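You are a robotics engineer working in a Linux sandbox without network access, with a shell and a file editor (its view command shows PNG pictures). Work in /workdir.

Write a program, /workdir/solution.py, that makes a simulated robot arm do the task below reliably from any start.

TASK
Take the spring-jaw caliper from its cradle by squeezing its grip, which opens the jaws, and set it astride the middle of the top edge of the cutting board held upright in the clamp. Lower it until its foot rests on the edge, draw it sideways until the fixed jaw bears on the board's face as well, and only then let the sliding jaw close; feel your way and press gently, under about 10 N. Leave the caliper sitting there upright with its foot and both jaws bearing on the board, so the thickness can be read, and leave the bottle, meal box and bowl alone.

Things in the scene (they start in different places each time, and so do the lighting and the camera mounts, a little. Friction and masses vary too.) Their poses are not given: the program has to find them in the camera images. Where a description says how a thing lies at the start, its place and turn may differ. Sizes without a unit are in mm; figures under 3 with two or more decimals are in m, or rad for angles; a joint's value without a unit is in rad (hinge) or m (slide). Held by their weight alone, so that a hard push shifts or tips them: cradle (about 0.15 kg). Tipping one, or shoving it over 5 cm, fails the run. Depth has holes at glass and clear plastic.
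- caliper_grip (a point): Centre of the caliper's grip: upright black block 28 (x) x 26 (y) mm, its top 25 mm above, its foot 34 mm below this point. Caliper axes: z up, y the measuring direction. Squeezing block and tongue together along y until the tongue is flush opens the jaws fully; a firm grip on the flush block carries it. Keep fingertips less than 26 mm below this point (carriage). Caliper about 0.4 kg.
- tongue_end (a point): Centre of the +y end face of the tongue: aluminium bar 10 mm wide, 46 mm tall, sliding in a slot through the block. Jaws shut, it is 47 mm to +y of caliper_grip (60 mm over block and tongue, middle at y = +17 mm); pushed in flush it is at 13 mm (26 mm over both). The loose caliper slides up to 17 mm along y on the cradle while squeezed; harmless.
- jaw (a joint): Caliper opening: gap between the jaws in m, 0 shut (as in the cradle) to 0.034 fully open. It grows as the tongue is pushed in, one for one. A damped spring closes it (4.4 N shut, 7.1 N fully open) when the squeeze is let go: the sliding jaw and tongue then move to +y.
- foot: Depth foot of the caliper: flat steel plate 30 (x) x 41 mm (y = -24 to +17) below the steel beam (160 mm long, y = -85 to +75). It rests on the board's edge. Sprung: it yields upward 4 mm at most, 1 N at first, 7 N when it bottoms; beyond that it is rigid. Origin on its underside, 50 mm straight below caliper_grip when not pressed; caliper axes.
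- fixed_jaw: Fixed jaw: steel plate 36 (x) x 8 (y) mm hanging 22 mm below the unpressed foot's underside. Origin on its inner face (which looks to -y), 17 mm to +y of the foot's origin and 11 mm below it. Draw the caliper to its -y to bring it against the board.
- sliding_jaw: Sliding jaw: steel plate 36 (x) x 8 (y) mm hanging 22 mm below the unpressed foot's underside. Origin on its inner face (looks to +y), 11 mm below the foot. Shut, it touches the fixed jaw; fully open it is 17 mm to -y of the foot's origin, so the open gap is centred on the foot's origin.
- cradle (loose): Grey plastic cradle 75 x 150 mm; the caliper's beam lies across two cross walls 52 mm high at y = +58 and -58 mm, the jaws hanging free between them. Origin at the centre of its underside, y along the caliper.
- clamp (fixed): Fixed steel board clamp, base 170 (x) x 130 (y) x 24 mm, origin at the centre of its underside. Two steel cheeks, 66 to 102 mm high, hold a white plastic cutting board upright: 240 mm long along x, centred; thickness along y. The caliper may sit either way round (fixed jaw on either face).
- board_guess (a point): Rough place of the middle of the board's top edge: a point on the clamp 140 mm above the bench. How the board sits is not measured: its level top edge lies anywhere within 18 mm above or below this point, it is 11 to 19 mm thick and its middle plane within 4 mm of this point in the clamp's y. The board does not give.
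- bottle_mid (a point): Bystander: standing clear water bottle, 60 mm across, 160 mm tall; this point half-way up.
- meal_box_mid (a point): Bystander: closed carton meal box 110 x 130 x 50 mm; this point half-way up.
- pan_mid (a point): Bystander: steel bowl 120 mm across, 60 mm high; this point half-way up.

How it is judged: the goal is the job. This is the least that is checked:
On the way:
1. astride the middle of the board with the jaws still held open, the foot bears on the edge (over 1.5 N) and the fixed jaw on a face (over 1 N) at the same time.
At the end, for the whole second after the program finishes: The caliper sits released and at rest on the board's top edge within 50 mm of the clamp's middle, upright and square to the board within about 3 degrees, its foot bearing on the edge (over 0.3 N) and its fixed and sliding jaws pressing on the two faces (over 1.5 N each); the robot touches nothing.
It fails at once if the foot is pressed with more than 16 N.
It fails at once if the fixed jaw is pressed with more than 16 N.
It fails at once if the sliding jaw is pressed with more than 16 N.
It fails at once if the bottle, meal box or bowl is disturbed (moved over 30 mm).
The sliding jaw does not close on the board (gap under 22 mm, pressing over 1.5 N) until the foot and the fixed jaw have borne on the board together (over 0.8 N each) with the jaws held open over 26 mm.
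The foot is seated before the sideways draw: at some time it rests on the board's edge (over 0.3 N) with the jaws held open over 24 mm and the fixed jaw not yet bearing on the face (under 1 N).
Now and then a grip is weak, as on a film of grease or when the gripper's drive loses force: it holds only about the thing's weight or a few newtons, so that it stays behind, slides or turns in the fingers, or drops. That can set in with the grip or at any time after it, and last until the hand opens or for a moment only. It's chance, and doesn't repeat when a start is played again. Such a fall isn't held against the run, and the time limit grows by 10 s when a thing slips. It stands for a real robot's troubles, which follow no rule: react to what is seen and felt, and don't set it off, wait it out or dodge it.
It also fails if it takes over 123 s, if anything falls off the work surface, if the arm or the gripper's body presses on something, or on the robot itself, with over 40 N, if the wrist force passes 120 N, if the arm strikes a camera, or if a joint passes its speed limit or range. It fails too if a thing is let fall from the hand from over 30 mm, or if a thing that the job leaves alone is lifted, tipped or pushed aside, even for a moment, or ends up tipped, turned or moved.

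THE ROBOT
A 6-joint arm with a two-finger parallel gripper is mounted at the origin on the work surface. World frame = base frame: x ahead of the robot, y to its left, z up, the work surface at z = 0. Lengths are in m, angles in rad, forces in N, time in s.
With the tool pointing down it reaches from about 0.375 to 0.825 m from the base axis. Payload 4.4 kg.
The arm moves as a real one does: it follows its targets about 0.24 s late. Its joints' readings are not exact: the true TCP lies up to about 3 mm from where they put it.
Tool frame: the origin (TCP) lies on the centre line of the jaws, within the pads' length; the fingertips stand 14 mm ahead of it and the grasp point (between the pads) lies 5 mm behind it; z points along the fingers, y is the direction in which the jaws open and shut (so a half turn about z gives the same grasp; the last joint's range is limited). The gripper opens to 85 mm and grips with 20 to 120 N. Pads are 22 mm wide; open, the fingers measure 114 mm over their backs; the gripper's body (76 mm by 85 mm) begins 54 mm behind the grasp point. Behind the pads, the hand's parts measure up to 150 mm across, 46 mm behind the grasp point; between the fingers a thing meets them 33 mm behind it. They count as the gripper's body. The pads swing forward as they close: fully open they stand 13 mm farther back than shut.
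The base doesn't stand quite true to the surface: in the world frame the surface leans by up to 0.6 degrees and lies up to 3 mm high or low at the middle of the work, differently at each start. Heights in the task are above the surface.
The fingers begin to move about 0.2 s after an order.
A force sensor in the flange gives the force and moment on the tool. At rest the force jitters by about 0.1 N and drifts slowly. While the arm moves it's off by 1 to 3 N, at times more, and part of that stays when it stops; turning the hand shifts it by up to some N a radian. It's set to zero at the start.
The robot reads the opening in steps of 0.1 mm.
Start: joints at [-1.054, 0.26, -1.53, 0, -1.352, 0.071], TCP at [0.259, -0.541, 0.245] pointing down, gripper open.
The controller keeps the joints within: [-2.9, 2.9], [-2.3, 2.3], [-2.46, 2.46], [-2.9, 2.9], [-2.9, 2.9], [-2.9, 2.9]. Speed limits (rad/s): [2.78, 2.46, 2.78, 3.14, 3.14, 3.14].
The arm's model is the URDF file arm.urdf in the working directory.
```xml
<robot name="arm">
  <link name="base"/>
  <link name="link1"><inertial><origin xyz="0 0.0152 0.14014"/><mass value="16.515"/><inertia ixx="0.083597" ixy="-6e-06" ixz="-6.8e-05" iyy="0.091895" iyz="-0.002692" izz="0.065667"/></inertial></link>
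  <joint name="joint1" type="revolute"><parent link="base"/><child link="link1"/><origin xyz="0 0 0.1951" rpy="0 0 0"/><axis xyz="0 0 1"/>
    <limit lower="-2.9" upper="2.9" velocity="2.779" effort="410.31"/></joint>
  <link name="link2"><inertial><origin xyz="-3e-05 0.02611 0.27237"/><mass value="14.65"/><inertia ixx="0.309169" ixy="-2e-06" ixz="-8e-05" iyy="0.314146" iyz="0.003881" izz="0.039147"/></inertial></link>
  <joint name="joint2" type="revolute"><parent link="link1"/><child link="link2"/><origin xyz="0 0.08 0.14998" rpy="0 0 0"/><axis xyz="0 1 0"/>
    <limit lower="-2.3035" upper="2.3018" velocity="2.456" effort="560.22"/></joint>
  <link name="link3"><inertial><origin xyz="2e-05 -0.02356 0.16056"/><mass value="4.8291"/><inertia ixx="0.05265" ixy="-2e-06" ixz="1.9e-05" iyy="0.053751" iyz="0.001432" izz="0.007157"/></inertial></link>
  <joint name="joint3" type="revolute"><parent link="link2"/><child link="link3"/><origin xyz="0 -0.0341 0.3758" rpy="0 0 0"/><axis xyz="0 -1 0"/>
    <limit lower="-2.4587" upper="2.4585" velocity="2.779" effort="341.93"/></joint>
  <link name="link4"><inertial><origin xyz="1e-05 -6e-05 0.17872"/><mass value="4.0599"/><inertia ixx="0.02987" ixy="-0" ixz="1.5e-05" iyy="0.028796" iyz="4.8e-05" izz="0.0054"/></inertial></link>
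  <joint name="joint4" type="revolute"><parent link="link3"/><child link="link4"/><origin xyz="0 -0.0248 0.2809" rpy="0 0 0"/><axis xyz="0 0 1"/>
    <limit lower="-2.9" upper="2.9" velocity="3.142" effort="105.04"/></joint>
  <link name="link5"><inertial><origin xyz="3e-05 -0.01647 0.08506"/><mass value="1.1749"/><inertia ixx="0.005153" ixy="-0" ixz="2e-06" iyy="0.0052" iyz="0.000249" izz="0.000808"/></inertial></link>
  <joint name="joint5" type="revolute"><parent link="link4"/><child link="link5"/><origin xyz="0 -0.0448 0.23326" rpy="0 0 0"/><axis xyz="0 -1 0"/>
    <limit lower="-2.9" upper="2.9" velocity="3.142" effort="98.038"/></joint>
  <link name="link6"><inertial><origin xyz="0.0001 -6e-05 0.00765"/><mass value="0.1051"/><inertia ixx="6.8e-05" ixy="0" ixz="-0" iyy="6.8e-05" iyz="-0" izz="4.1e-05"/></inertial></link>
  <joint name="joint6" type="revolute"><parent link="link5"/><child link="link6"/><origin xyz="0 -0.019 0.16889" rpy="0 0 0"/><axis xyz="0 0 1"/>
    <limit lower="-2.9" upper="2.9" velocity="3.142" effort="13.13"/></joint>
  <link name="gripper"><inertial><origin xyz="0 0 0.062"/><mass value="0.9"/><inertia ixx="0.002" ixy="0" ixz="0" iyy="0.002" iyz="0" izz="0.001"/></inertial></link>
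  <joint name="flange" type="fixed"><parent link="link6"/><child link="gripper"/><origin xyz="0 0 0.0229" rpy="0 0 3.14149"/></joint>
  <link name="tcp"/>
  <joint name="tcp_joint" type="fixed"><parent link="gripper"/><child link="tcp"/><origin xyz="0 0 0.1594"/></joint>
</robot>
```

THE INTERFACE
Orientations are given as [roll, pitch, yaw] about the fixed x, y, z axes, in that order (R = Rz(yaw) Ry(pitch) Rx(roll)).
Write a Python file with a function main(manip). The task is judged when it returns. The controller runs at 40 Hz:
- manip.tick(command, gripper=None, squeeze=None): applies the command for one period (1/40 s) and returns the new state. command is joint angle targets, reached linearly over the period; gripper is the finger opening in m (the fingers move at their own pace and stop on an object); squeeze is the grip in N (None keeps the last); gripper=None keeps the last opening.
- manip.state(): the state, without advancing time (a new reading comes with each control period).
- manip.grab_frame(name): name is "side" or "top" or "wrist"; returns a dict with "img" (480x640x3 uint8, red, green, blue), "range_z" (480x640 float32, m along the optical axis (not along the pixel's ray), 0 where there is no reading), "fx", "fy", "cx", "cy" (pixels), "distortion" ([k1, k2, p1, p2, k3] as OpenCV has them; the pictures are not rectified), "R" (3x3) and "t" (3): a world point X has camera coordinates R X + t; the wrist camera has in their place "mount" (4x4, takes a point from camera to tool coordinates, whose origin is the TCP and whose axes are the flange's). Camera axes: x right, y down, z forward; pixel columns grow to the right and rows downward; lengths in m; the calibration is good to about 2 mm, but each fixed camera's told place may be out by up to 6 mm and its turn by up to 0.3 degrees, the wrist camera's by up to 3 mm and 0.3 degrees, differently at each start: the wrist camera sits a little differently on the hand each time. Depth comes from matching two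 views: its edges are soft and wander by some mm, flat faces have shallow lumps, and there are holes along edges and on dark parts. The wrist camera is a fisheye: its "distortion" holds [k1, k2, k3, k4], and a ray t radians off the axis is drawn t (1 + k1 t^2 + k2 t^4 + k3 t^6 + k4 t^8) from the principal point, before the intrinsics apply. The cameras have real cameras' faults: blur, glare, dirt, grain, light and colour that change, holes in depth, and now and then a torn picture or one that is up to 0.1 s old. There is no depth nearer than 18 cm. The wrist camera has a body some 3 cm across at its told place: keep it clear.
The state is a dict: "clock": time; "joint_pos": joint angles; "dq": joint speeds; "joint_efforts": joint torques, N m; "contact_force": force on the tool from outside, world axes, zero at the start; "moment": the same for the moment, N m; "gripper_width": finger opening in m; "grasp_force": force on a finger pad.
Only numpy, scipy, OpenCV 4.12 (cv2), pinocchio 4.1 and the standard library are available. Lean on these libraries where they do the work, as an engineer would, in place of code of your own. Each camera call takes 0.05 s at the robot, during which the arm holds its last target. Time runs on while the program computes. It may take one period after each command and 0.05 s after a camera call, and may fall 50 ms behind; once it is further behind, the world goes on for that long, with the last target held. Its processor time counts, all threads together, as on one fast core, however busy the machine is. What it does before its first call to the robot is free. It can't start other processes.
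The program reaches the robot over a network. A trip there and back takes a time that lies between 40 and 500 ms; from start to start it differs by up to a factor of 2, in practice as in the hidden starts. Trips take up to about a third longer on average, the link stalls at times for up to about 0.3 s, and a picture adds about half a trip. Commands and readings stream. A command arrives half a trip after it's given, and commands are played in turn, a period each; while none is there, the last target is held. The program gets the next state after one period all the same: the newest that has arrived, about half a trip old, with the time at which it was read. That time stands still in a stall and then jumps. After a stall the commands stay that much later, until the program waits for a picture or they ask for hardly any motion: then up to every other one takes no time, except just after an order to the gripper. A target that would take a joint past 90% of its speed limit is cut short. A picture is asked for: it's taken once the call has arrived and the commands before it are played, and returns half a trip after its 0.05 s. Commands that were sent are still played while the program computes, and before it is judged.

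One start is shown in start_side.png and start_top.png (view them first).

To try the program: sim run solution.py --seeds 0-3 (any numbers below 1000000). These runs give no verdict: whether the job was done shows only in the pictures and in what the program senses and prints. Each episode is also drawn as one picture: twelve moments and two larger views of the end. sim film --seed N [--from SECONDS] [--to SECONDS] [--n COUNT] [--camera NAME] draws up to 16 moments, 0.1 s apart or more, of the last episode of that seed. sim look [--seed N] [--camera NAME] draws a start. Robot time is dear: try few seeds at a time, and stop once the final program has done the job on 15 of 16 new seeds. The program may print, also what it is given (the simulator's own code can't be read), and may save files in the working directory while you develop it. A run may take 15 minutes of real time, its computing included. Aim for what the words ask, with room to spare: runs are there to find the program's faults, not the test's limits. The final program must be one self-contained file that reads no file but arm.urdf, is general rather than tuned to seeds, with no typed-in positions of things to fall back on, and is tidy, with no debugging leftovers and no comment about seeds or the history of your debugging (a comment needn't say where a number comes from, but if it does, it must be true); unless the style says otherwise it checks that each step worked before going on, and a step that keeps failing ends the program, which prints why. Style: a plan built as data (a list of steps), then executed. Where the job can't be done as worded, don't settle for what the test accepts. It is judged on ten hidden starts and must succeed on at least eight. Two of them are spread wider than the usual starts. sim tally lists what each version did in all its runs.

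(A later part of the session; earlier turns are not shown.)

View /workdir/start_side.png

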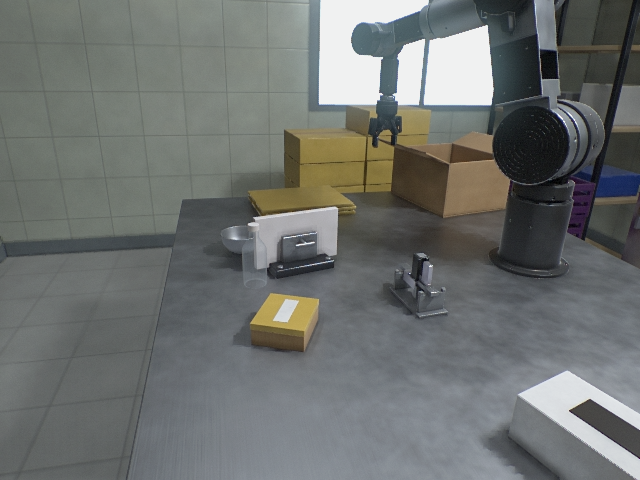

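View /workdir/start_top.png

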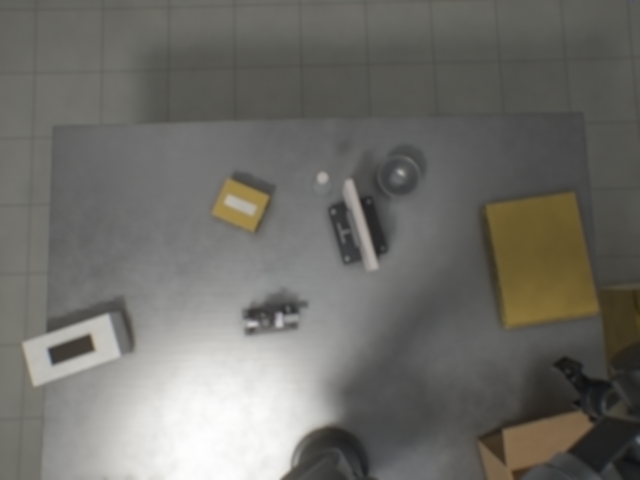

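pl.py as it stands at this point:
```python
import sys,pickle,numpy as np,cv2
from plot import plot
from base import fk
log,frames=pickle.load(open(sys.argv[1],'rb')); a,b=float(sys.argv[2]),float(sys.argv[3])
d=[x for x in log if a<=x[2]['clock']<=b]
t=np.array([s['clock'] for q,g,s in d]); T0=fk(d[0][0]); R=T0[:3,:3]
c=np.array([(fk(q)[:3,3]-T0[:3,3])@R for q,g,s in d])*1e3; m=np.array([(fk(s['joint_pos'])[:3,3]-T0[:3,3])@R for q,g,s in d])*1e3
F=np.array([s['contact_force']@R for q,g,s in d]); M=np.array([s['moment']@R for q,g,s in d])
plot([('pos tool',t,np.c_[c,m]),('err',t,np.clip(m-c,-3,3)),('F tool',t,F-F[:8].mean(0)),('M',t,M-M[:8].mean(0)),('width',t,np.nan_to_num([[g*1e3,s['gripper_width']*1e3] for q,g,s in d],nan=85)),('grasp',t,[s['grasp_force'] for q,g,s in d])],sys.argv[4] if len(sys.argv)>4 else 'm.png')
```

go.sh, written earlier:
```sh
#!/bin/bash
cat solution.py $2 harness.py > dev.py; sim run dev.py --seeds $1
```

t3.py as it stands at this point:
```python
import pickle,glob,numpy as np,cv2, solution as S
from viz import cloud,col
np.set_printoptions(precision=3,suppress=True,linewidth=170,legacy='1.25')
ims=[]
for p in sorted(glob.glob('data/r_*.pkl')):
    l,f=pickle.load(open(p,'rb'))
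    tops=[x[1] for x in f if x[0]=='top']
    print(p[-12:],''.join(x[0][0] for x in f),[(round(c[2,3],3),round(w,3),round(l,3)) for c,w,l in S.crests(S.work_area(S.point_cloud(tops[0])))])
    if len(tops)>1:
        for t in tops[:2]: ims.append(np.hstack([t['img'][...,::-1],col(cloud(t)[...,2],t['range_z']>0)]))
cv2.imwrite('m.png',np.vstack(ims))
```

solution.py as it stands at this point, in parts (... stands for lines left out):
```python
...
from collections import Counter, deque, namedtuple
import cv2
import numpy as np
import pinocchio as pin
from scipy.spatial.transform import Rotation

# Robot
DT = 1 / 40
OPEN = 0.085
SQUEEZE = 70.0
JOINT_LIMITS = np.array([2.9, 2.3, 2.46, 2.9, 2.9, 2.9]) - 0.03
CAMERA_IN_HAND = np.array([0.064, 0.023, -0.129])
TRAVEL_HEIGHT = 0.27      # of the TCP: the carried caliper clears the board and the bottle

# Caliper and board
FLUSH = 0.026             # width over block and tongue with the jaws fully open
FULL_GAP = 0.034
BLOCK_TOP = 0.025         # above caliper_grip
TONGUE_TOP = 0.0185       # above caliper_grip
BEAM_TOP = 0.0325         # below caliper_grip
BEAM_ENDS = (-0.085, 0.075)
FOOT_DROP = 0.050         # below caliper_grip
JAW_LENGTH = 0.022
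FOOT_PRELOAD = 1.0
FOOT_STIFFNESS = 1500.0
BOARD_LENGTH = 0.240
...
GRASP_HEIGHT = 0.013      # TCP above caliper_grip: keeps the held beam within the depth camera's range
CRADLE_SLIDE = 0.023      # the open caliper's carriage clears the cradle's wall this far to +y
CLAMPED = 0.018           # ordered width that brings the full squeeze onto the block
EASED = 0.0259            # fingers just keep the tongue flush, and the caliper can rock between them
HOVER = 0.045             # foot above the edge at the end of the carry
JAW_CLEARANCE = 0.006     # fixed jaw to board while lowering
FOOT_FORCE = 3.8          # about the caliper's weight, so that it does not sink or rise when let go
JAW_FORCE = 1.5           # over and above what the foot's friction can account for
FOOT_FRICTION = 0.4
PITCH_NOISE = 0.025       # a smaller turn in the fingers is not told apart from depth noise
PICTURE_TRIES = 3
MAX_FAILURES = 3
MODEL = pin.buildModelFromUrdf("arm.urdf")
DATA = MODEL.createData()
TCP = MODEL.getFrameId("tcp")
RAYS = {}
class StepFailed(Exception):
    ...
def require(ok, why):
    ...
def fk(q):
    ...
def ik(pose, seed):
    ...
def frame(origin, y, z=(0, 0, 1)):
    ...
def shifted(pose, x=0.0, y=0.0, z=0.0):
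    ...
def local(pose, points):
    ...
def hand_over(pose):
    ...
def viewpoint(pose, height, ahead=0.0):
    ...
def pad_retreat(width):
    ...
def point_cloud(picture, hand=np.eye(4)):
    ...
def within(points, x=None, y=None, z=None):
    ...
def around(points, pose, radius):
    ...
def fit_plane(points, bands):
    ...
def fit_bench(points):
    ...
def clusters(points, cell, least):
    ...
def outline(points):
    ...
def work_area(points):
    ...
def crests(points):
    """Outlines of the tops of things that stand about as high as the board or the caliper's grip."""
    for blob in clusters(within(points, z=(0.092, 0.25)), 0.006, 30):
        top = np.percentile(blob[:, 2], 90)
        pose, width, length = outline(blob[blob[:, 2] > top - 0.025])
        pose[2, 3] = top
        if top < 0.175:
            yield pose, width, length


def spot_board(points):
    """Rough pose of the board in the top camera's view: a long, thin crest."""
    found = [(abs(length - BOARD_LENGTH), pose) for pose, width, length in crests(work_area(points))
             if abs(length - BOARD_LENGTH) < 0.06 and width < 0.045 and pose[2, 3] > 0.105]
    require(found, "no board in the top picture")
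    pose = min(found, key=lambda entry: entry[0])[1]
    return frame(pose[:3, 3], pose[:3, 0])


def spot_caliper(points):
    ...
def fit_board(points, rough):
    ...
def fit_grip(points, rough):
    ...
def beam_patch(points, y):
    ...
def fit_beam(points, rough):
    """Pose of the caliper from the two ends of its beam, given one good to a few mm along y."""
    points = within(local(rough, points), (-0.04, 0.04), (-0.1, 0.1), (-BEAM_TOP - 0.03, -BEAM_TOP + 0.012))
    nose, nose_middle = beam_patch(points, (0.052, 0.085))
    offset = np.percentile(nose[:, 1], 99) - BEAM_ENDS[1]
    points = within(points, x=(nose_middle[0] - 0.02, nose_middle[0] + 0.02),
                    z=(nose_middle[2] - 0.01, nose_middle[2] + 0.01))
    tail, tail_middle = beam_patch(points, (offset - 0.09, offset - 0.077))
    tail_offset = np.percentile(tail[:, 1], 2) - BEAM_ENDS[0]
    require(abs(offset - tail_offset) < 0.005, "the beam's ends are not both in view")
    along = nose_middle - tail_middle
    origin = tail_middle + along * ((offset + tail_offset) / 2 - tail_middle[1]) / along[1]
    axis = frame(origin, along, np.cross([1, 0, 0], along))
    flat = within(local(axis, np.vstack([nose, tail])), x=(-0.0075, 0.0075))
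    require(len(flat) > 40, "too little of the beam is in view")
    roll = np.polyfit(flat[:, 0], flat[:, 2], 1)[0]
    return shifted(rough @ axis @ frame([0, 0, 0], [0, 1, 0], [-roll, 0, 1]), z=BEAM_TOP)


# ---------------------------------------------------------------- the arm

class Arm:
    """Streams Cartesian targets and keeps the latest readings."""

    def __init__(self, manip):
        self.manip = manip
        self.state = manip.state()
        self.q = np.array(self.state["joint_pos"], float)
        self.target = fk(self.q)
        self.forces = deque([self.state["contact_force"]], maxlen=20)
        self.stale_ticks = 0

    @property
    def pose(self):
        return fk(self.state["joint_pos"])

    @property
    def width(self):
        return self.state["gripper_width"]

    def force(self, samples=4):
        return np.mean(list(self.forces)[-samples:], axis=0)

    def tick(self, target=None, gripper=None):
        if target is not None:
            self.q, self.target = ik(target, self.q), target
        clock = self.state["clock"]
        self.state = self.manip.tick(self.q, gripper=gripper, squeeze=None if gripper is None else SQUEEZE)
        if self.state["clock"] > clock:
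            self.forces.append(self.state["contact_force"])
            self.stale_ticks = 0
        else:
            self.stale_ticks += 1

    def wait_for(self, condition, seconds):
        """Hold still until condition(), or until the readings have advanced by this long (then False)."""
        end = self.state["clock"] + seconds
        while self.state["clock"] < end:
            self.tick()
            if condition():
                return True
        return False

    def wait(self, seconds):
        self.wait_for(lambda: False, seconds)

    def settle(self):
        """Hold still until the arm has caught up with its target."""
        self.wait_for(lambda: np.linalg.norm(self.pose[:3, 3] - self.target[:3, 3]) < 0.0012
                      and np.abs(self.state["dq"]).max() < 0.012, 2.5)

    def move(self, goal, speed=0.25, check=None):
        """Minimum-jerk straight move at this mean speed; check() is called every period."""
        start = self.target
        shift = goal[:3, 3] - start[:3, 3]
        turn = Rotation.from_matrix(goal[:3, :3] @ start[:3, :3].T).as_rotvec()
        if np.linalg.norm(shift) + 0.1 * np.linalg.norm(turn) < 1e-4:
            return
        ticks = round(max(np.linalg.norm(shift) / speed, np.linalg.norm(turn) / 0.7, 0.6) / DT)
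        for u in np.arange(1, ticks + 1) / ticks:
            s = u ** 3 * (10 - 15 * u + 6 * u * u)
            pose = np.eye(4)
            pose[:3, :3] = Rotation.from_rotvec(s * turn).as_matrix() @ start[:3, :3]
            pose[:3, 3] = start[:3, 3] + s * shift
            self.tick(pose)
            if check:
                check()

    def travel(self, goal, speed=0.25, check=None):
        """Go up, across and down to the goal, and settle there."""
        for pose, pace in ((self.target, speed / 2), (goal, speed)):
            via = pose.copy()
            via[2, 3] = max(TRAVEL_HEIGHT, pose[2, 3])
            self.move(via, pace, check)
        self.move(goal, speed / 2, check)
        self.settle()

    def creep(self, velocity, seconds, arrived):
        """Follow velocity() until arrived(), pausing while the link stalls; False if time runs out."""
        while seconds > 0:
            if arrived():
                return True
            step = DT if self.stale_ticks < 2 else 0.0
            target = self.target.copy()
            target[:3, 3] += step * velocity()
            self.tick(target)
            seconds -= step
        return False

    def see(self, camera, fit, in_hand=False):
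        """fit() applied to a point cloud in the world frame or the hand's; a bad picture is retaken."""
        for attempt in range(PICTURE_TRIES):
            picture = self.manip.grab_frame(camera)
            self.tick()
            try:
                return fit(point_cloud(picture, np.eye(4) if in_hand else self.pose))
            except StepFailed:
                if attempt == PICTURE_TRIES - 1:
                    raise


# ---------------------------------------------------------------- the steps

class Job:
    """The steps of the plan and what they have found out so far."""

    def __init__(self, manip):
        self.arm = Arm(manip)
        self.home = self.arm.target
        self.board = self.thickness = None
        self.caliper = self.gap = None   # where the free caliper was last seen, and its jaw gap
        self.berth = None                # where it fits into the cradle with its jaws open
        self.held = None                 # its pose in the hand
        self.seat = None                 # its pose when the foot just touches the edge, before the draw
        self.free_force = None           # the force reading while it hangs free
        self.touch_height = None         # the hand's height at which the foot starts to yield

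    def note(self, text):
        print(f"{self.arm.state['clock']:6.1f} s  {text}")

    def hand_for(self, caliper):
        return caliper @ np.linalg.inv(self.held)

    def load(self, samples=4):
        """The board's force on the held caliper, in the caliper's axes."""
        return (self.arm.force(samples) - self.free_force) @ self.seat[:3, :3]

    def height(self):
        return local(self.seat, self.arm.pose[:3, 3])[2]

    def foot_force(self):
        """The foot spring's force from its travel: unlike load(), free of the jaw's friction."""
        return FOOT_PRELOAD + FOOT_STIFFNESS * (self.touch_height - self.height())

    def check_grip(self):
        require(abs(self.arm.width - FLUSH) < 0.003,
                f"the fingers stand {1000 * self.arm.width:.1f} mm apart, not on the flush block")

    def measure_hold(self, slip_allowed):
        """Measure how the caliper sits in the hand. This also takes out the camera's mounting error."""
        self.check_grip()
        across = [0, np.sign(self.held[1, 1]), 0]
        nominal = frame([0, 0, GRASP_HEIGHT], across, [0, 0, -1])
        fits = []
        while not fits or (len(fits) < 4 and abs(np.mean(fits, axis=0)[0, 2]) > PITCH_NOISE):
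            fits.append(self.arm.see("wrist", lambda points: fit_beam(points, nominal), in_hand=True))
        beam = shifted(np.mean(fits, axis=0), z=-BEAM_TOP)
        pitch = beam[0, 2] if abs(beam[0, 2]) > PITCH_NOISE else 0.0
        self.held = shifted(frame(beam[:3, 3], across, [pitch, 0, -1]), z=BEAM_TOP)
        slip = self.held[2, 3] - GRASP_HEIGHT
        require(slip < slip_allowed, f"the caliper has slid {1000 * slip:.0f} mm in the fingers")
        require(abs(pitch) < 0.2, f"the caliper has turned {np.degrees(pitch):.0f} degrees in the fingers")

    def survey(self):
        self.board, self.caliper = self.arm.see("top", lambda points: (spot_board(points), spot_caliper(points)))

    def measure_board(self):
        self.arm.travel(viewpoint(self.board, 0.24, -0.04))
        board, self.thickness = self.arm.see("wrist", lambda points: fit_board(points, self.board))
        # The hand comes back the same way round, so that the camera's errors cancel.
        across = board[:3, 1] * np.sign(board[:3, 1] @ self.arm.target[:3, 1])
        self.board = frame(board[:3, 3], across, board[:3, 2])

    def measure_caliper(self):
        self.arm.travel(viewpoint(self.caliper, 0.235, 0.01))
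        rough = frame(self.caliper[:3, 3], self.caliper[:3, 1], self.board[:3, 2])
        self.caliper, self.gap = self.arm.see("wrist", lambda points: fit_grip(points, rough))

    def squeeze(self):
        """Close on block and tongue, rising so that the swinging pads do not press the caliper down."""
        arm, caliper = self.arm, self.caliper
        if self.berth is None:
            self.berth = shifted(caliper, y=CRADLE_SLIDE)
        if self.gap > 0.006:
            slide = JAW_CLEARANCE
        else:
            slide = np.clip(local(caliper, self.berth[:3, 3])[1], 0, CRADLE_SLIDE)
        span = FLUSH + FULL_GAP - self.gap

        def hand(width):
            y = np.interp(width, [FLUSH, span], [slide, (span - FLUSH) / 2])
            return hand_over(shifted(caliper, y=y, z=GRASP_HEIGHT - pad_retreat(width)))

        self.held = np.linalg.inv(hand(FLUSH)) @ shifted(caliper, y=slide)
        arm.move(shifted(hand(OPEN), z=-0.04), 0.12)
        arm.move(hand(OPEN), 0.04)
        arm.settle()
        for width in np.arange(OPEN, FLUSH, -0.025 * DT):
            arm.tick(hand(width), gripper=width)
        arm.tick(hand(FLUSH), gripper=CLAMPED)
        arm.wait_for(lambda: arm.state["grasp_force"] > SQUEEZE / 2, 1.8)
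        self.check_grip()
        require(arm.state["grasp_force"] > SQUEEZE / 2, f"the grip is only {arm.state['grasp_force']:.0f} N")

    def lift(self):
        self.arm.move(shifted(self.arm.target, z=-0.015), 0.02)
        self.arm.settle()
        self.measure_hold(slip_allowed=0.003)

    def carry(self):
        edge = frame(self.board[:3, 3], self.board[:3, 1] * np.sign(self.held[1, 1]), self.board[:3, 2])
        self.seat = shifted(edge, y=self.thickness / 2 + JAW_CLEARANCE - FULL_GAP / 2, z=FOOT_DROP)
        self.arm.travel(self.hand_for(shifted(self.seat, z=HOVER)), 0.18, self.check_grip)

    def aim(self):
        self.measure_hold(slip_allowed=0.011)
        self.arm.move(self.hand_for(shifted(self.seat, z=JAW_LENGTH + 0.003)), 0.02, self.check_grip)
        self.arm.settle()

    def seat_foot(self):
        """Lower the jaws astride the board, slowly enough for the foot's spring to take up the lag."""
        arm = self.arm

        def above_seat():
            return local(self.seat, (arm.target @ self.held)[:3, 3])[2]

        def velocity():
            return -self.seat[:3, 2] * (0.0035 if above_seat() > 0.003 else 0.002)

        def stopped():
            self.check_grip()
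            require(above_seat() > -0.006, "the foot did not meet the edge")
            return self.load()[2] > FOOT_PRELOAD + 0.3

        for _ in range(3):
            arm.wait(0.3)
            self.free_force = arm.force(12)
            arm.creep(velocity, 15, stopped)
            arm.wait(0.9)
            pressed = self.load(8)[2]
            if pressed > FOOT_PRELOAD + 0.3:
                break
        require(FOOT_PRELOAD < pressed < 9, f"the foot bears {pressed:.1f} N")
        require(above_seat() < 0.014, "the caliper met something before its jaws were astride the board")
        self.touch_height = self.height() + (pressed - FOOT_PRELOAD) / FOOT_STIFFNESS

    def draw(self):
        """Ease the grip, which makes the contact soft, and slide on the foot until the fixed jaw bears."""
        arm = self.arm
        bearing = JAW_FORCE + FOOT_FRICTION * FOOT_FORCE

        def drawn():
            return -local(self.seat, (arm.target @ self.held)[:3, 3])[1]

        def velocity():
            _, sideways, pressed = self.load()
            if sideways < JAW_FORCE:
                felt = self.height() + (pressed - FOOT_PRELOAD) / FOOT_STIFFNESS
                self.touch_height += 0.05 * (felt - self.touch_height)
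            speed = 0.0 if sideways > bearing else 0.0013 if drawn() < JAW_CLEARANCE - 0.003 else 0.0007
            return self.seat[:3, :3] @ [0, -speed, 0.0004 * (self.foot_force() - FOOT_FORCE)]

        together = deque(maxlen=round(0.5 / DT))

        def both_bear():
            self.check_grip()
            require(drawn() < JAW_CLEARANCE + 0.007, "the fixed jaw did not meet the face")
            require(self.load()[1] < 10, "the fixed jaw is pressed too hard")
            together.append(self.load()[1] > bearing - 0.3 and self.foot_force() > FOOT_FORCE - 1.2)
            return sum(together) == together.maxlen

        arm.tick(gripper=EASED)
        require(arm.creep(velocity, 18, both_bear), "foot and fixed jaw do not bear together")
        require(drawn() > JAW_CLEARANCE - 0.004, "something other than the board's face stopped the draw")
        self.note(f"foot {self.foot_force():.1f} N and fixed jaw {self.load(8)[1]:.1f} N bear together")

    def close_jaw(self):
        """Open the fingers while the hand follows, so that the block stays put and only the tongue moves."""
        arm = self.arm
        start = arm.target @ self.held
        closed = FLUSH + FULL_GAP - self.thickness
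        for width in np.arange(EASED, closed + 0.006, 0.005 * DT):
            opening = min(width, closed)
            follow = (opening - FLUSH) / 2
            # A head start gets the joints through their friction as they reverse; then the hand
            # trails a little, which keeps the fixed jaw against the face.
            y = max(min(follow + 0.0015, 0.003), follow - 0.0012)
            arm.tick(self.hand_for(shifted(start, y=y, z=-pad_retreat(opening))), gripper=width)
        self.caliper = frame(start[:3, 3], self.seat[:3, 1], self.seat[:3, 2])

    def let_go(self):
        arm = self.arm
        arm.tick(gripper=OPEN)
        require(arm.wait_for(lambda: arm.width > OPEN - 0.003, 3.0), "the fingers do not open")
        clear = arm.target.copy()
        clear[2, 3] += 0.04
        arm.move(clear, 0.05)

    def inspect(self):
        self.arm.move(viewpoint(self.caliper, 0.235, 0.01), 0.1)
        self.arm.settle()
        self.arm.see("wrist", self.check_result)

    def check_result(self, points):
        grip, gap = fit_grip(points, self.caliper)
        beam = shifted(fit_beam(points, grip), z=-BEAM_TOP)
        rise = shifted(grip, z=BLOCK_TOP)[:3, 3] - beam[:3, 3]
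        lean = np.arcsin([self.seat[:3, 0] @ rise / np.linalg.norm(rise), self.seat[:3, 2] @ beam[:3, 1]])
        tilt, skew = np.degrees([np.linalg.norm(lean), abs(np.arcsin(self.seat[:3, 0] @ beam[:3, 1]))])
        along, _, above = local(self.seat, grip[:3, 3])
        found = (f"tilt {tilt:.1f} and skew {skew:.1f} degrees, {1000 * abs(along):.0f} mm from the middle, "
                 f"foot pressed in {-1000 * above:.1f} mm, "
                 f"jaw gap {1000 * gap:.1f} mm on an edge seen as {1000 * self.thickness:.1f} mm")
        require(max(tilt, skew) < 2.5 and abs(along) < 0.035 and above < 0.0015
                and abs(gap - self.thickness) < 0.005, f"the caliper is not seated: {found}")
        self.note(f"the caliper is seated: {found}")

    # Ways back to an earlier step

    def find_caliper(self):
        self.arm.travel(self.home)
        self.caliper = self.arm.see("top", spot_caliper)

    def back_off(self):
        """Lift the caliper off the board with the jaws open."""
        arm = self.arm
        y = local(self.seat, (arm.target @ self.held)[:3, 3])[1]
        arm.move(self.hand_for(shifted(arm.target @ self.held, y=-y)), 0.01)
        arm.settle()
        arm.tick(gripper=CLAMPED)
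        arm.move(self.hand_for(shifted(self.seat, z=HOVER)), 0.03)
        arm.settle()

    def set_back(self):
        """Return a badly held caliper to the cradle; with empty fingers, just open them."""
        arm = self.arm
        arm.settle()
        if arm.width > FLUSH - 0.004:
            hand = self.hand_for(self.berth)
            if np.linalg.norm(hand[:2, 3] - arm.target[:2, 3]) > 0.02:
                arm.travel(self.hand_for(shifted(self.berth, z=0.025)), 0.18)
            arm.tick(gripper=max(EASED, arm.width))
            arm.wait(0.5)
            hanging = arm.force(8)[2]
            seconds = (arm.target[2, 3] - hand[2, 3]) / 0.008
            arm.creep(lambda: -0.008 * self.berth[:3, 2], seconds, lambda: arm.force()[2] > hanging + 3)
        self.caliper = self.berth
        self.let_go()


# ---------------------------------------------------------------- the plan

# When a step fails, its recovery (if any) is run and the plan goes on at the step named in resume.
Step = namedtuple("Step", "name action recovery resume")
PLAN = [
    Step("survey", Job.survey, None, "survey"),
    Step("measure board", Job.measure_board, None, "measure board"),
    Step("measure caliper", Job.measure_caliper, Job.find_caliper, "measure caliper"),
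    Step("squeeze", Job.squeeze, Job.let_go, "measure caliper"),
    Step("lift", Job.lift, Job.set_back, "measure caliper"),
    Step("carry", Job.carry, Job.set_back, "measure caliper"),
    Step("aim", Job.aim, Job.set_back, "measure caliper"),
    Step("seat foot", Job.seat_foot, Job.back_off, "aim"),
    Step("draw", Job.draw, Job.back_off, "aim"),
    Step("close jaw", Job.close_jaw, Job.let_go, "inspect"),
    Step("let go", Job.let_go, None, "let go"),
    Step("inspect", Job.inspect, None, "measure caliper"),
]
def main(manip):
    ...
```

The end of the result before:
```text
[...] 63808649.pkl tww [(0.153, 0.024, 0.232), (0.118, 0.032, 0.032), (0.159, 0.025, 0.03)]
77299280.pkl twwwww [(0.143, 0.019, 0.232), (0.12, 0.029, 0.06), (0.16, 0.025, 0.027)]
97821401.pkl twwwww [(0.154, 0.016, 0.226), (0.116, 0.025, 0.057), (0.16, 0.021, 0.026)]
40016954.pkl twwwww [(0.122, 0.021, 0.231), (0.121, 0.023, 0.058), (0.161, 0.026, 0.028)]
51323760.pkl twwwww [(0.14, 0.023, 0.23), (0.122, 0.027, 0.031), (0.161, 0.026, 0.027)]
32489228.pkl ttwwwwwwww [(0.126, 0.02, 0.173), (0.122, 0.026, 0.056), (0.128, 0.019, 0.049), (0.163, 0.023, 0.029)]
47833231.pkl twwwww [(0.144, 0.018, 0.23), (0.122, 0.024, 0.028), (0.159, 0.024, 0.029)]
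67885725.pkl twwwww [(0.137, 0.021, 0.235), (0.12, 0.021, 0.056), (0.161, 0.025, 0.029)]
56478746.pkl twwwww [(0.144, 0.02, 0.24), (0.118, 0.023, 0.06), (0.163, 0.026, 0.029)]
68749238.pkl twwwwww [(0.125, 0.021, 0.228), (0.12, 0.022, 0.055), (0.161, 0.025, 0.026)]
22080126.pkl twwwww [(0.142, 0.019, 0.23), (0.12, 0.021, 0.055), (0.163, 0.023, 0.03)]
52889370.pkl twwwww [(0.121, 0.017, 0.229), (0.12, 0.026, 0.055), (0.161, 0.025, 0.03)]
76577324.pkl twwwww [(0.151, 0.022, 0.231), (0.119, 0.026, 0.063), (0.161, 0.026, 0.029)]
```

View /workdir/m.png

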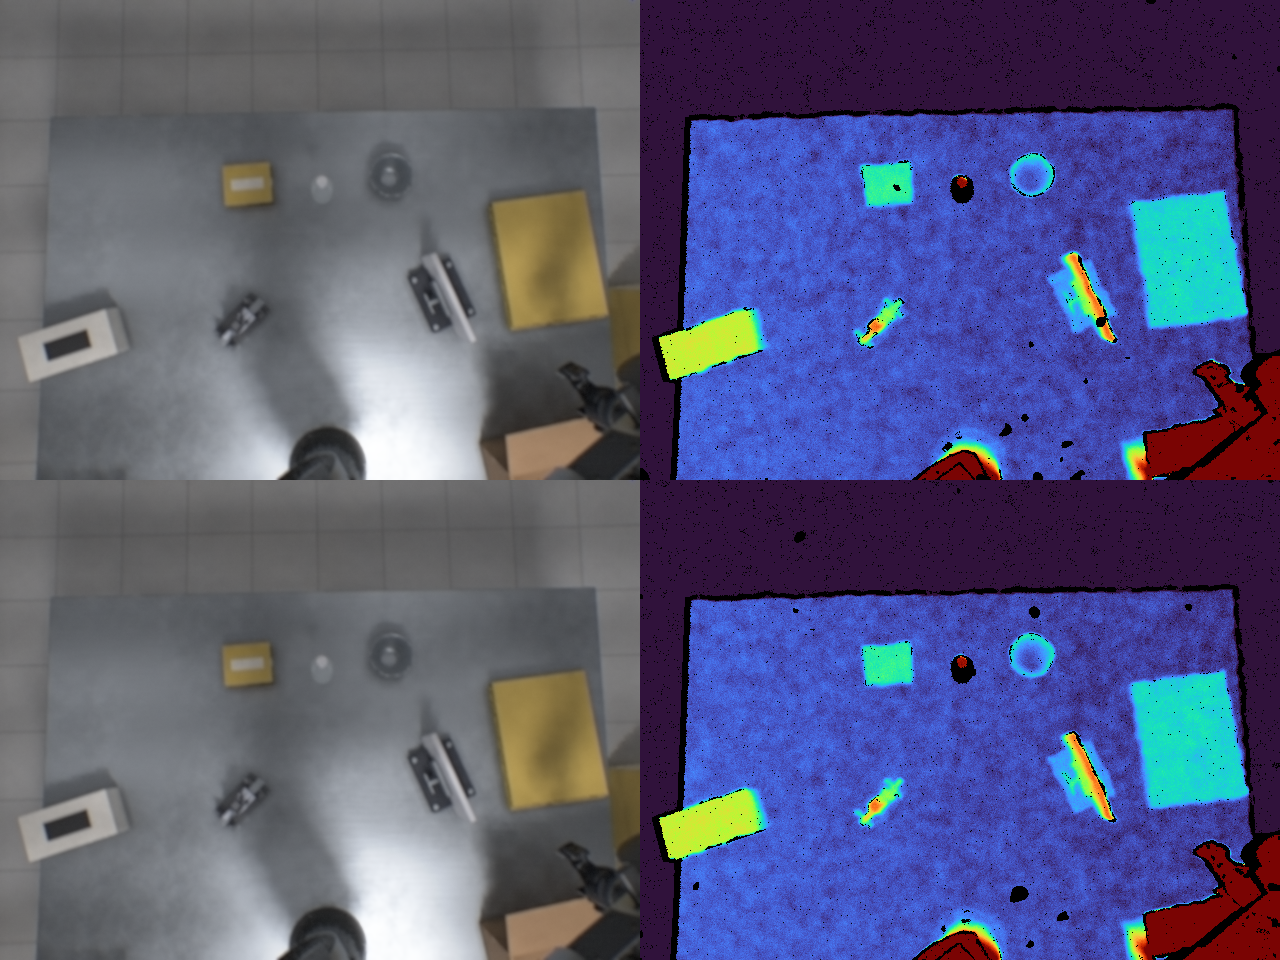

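```bash
cd /workdir; python - <<'E'
s=open('solution.py').read()
s=s.replace("z=(0.092, 0.25)), 0.006, 30)","z=(0.092, 0.25)), 0.012, 30)")
s=s.replace("abs(length - BOARD_LENGTH) < 0.06 and","abs(length - BOARD_LENGTH) < 0.04 and")
s=s.replace('''    def find_caliper(self):
        self.arm.travel(self.home)
''','''    def clear_view(self):
        self.arm.travel(self.home)

    def find_caliper(self):
        self.clear_view()
''')
s=s.replace('''Job.measure_board, None, "measure board")''','''Job.measure_board, Job.clear_view, "survey")''')
s=s.replace('''        along, _, above = local(self.seat, grip[:3, 3])
''','''        edge = within(local(self.board, points), (-0.07, 0.07), (-0.004, 0.004), (-0.005, 0.005))
        require(len(edge) > 100, "the board's edge is not in view")
        along, _, above = local(self.board, grip[:3, 3]) - [0, 0, np.median(edge[:, 2]) + FOOT_DROP]
''')
open('solution.py','w').write(s)
E
cat > t4.py <<'E'
import pickle,glob,numpy as np,cv2, solution as S
np.set_printoptions(precision=2,suppress=True,linewidth=170,legacy='1.25')
for p in sorted(glob.glob('data/r_*.pkl'))[4:]:
    l,f=pickle.load(open(p,'rb'))
    P=S.point_cloud(f[0][1]); o=[]
    try: b0=S.spot_board(P); c0=S.spot_caliper(P)
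    except S.StepFailed as e: o.append(str(e)); P=S.point_cloud(f[1][1]); b0=S.spot_board(P); c0=S.spot_caliper(P)
    W=[(x[1],S.fk(x[2]['joint_pos']),x[2]['gripper_width']) for x in f if x[0]=='wrist']
    b,t=S.fit_board(S.point_cloud(*W[0][:2]),b0)
    for w,T,g in W[2:-1]:
        if g>.03: o.append('open'); continue
        try: h=S.fit_beam(S.point_cloud(w),S.frame([0,0,.013],[0,-1,0],[0,0,-1])); o.append((round(h[2,3]*1e3,1),round(np.degrees(h[0,2]),1)))
        except S.StepFailed as e: o.append(str(e))
    if len(W)>3:
        P=S.point_cloud(*W[-1][:2]); g,_=S.fit_grip(P,S.shifted(b,z=.05)); e=S.within(S.local(b,P),(-.07,.07),(-.004,.004),(-.005,.005))
        o.append(('in',round(1e3*(S.local(b,g[:3,3])[2]-.05),1),round(1e3*(S.local(b,g[:3,3])[2]-.05-np.median(e[:,2])),1)))
    print(p[-12:],o)
E
python t4.py
cat > f3.py <<'E'

_ho=hand_over; _n=[0]
def hand_over(pose):
    h=_ho(pose)
    if pose[2,3]<.118 and pose[1,3]>0: h[:3,:2]*=-1
    return h
def _pre(job):
    Job.measure_board(job); T=job.arm.target.copy(); T[2,3]=.28; T[:3,:3]=Rotation.from_rotvec([0,0,1.0]).as_matrix()@T[:3,:3]; job.arm.move(T)
PLAN[1]=PLAN[1]._replace(action=_pre)
E
./go.sh 1 f3.py
```

```text
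68617789.pkl [(11.4, 0.9), (11.5, 0.4), ('in', -0.9, -1.3)]
68710609.pkl [(11.8, 0.1), (11.7, -0.6), ('in', -0.5, -1.0)]
83050970.pkl [(12.2, 0.1), (12.3, 0.7), ('in', 0.2, -1.3)]
86847946.pkl [(12.3, 0.3), (12.3, 0.1), ('in', -1.0, -0.9)]
16399856.pkl [(11.7, -0.0), (11.5, 0.2), ('in', -0.2, -1.2)]
70042226.pkl [(12.3, 0.2), (12.3, -0.2), ('in', -0.1, -0.4)]
04926500.pkl [(11.7, 0.4), (11.8, 1.0), ('in', -1.0, -1.0)]
12584092.pkl [(11.9, -0.3), (12.0, -0.1), ('in', -1.1, -1.7)]
12180144.pkl [(12.4, 1.1), (12.6, 0.1), ('in', -1.4, -1.6)]
13782706.pkl [(12.2, 0.6), (12.1, 1.3), ('in', -1.0, -1.9)]
38733727.pkl [(12.2, -0.6), 'open', (12.1, -0.2), (12.2, 0.4), 'open', 'open', (13.6, -0.1), (13.3, 0.4), ('in', -1.6, -1.8)]
67210038.pkl [(11.8, 0.2), 'open', (12.6, 0.2), (12.4, -0.2), (12.5, 0.1), ('in', -0.3, -1.6)]
63808649.pkl []
77299280.pkl [(11.4, 0.1), (11.6, 0.6), ('in', -0.9, -1.3)]
97821401.pkl [(11.7, 0.2), (11.6, 0.4), ('in', -1.9, -1.9)]
40016954.pkl [(11.4, 0.5), (11.4, 0.4), ('in', -1.4, -1.5)]
51323760.pkl [(11.6, 0.3), (11.5, 0.6), ('in', -0.8, -1.9)]
32489228.pkl [(15.5, 1.9), (15.6, 2.4), (15.5, 2.2), (15.6, 2.6), (15.5, 1.0), ('in', -0.9, -1.6)]
47833231.pkl [(12.2, -0.8), (12.2, -0.5), ('in', 0.3, -1.4)]
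67885725.pkl [(12.1, 0.6), (12.2, -0.0), ('in', -1.1, -1.6)]
56478746.pkl [(11.9, 0.0), (11.9, 0.2), ('in', -1.9, -1.7)]
68749238.pkl [(11.3, -1.0), (11.4, -1.5), (11.4, -0.7), ('in', -1.3, -1.1)]
22080126.pkl [(11.7, 0.7), (11.6, 1.1), ('in', -1.3, -1.6)]
52889370.pkl [(11.8, -0.2), (11.6, 0.5), ('in', -1.6, -2.2)]
76577324.pkl [(12.2, 0.0), (12.1, -0.2), ('in', -1.5, -2.1)]
seed 1: ran (52.34 s, 0.07 s of it while the program computed)
  peaks (forces smoothed over 0.04 s; joint_speed as a share of its limit): {'wrist_N': 5.66, 'joint_speed': 0.39}
  printed:
    LOG data/r_1799222332957923105.pkl
      42.3 s  foot 3.8 N and fixed jaw 4.6 N bear together
      50.7 s  the caliper is seated: tilt 0.2 and skew 0.2 degrees, 1 mm from the middle, foot pressed in 1.5 mm, jaw gap 17.8 mm on an edge seen as 16.1 mm
      50.7 s  done
seed 1 drawn, picture: /workdir/pics/film_36_1.png
1 run
```

```bash
cd /workdir; python pl.py data/r_1799222135532489228.pkl 12 21.5 m0.png; python -c "
import pickle,cv2,numpy as np
r=[]
for p in ('data/r_1799222332957923105.pkl','data/r_1799222135532489228.pkl'):
    l,f=pickle.load(open(p,'rb')); w=[x[1] for x in f if x[0]=='wrist']
    r.append(np.hstack([x['img'][100:400,140:500,::-1] for x in (w[1],w[2],w[-2],w[-1])]))
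cv2.imwrite('m1.png',np.vstack(r))"
```

View /workdir/m0.png

View /workdir/m1.png

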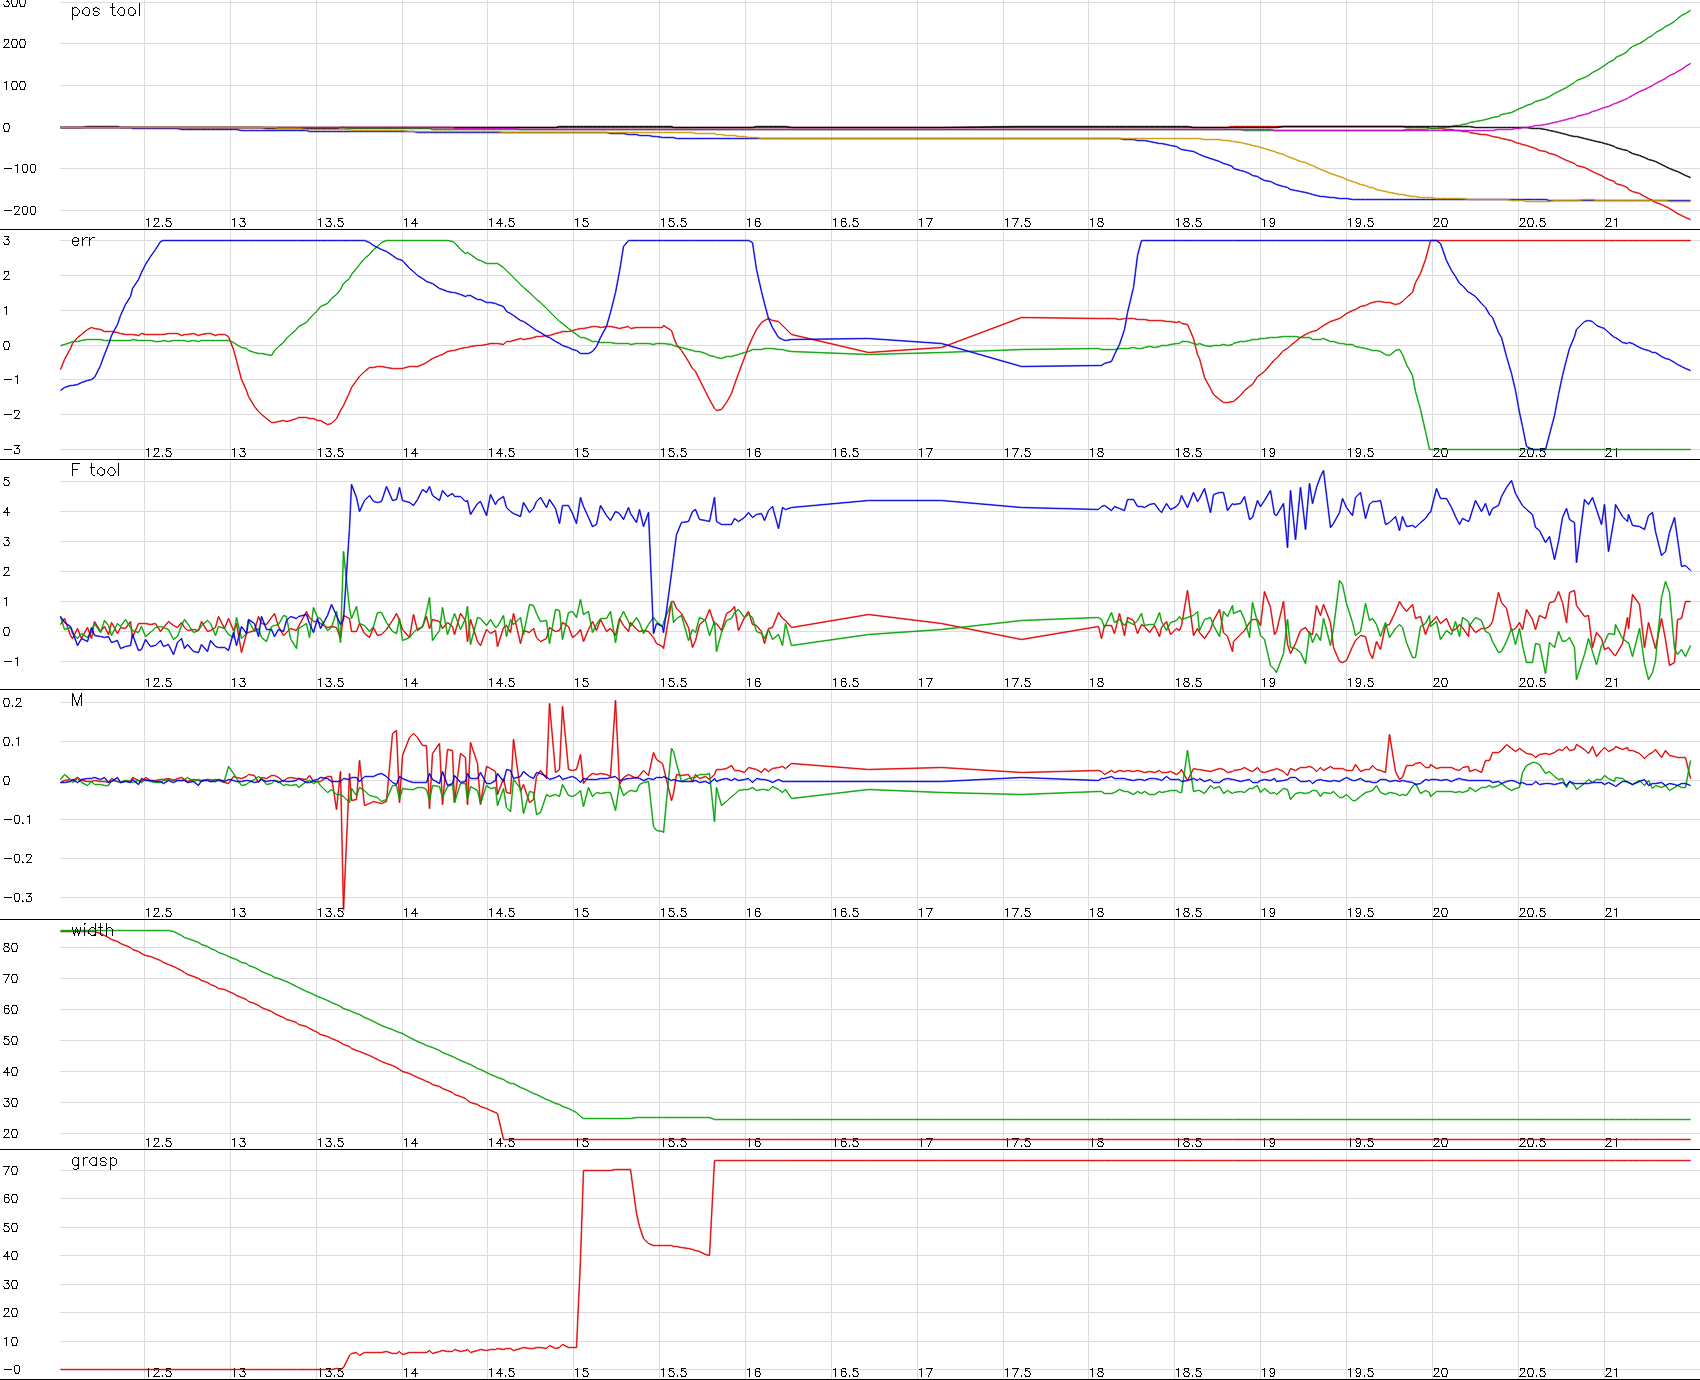

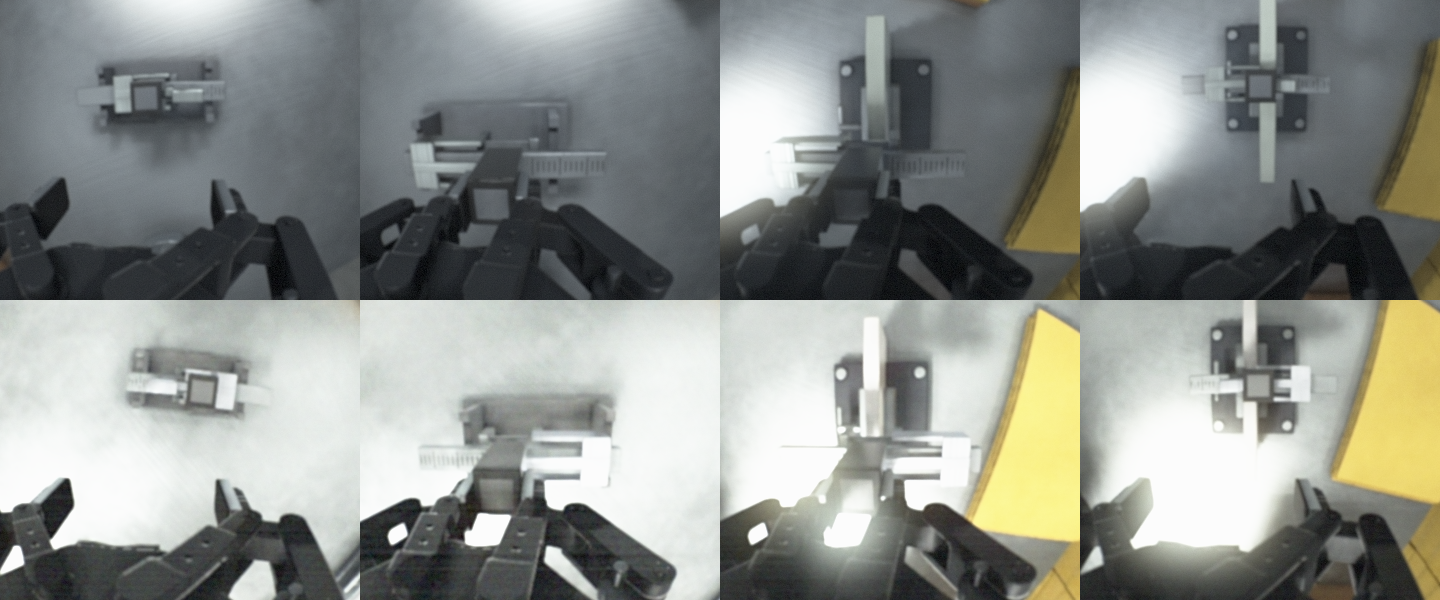

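```bash
cd /workdir; python - <<'E'
s=open('solution.py').read()
s=s.replace('''        arm.wait_for(lambda: arm.state["grasp_force"] > SQUEEZE / 2, 1.8)
        self.check_grip()
        require(arm.state["grasp_force"] > SQUEEZE / 2, f"the grip is only {arm.state['grasp_force']:.0f} N")
''','''        arm.wait_for(lambda: arm.state["grasp_force"] > FIRM, 1.8)
        self.check_firm()
''')
s=s.replace('''    def measure_hold(self''','''    def check_firm(self):
        self.check_grip()
        require(self.arm.state["grasp_force"] > FIRM, f"the grip is only {self.arm.state['grasp_force']:.0f} N")

    def measure_hold(self''')
s=s.replace('''        self.measure_hold(slip_allowed=0.003)
''','''        self.measure_hold(slip_allowed=0.003)
        self.check_firm()
''')
s=s.replace("SQUEEZE = 70.0\n","SQUEEZE = 70.0\nFIRM = 0.8 * SQUEEZE\n")
open('solution.py','w').write(s)
E
cat > f4.py <<'E'

_d=[]
def _sq(job):
    if not _d:
        _d.append(1); job.berth=shifted(job.caliper,y=CRADLE_SLIDE); job.caliper=shifted(job.caliper,z=UP)
    Job.squeeze(job)
PLAN[3]=PLAN[3]._replace(action=_sq)
E
(cat f4.py; echo 'UP=0.014') > f5.py
(cat f4.py; cat <<'E'
UP=0.011
def _lf(job):
    job.arm.move(shifted(job.arm.target, z=-0.015), 0.02); job.arm.settle()
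PLAN[4]=PLAN[4]._replace(action=_lf)
E
) > f6.py
cat > f7.py <<'E'

_d=[]
def _ca(job):
    if not _d:
        _d.append(1); a=job.arm
        a.tick(gripper=OPEN); a.wait(1.2); a.move(shifted(a.target,z=-0.04),0.1); a.settle(); a.tick(gripper=CLAMPED); a.wait(1.3)
    Job.carry(job)
PLAN[5]=PLAN[5]._replace(action=_ca)
E
./go.sh 50 f5.py; ./go.sh 51 f6.py; ./go.sh 52 f7.py
```

```text
seed 50: ran (66.13 s, 0.12 s of it while the program computed)
  peaks (forces smoothed over 0.04 s; joint_speed as a share of its limit): {'wrist_N': 4.43, 'joint_speed': 0.41}
  printed:
    LOG data/r_1799222423810694136.pkl
      16.7 s  'lift' failed: the caliper has slid 13 mm in the fingers
      55.1 s  foot 4.3 N and fixed jaw 4.3 N bear together
      64.5 s  the caliper is seated: tilt 0.8 and skew 0.4 degrees, 2 mm from the middle, foot pressed in 1.9 mm, jaw gap 13.1 mm on an edge seen as 11.0 mm
      64.5 s  done
seed 50 drawn, picture: /workdir/pics/film_37_50.png
1 run
seed 51: ran (51.08 s)
  peaks (forces smoothed over 0.04 s; joint_speed as a share of its limit): {'wrist_N': 4.42, 'joint_speed': 0.43}
  printed:
    LOG data/r_1799222487028737008.pkl
      41.2 s  foot 3.4 N and fixed jaw 3.7 N bear together
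      49.5 s  the caliper is seated: tilt 0.7 and skew 0.1 degrees, 0 mm from the middle, foot pressed in 1.5 mm, jaw gap 18.2 mm on an edge seen as 15.8 mm
      49.5 s  done
seed 51 drawn, picture: /workdir/pics/film_38_51.png
1 run
seed 52: ran (70.77 s, 0.12 s of it while the program computed)
  peaks (forces smoothed over 0.04 s; joint_speed as a share of its limit): {'wrist_N': 6.18, 'joint_speed': 0.36}
  printed:
    LOG data/r_1799222531316226371.pkl
      21.1 s  'carry' failed: the fingers stand 18.0 mm apart, not on the flush block
      59.3 s  foot 5.0 N and fixed jaw 5.7 N bear together
      69.1 s  the caliper is seated: tilt 0.3 and skew 0.1 degrees, 1 mm from the middle, foot pressed in 2.4 mm, jaw gap 12.7 mm on an edge seen as 10.5 mm
      69.1 s  done
seed 52 drawn, picture: /workdir/pics/film_39_52.png
1 run
```

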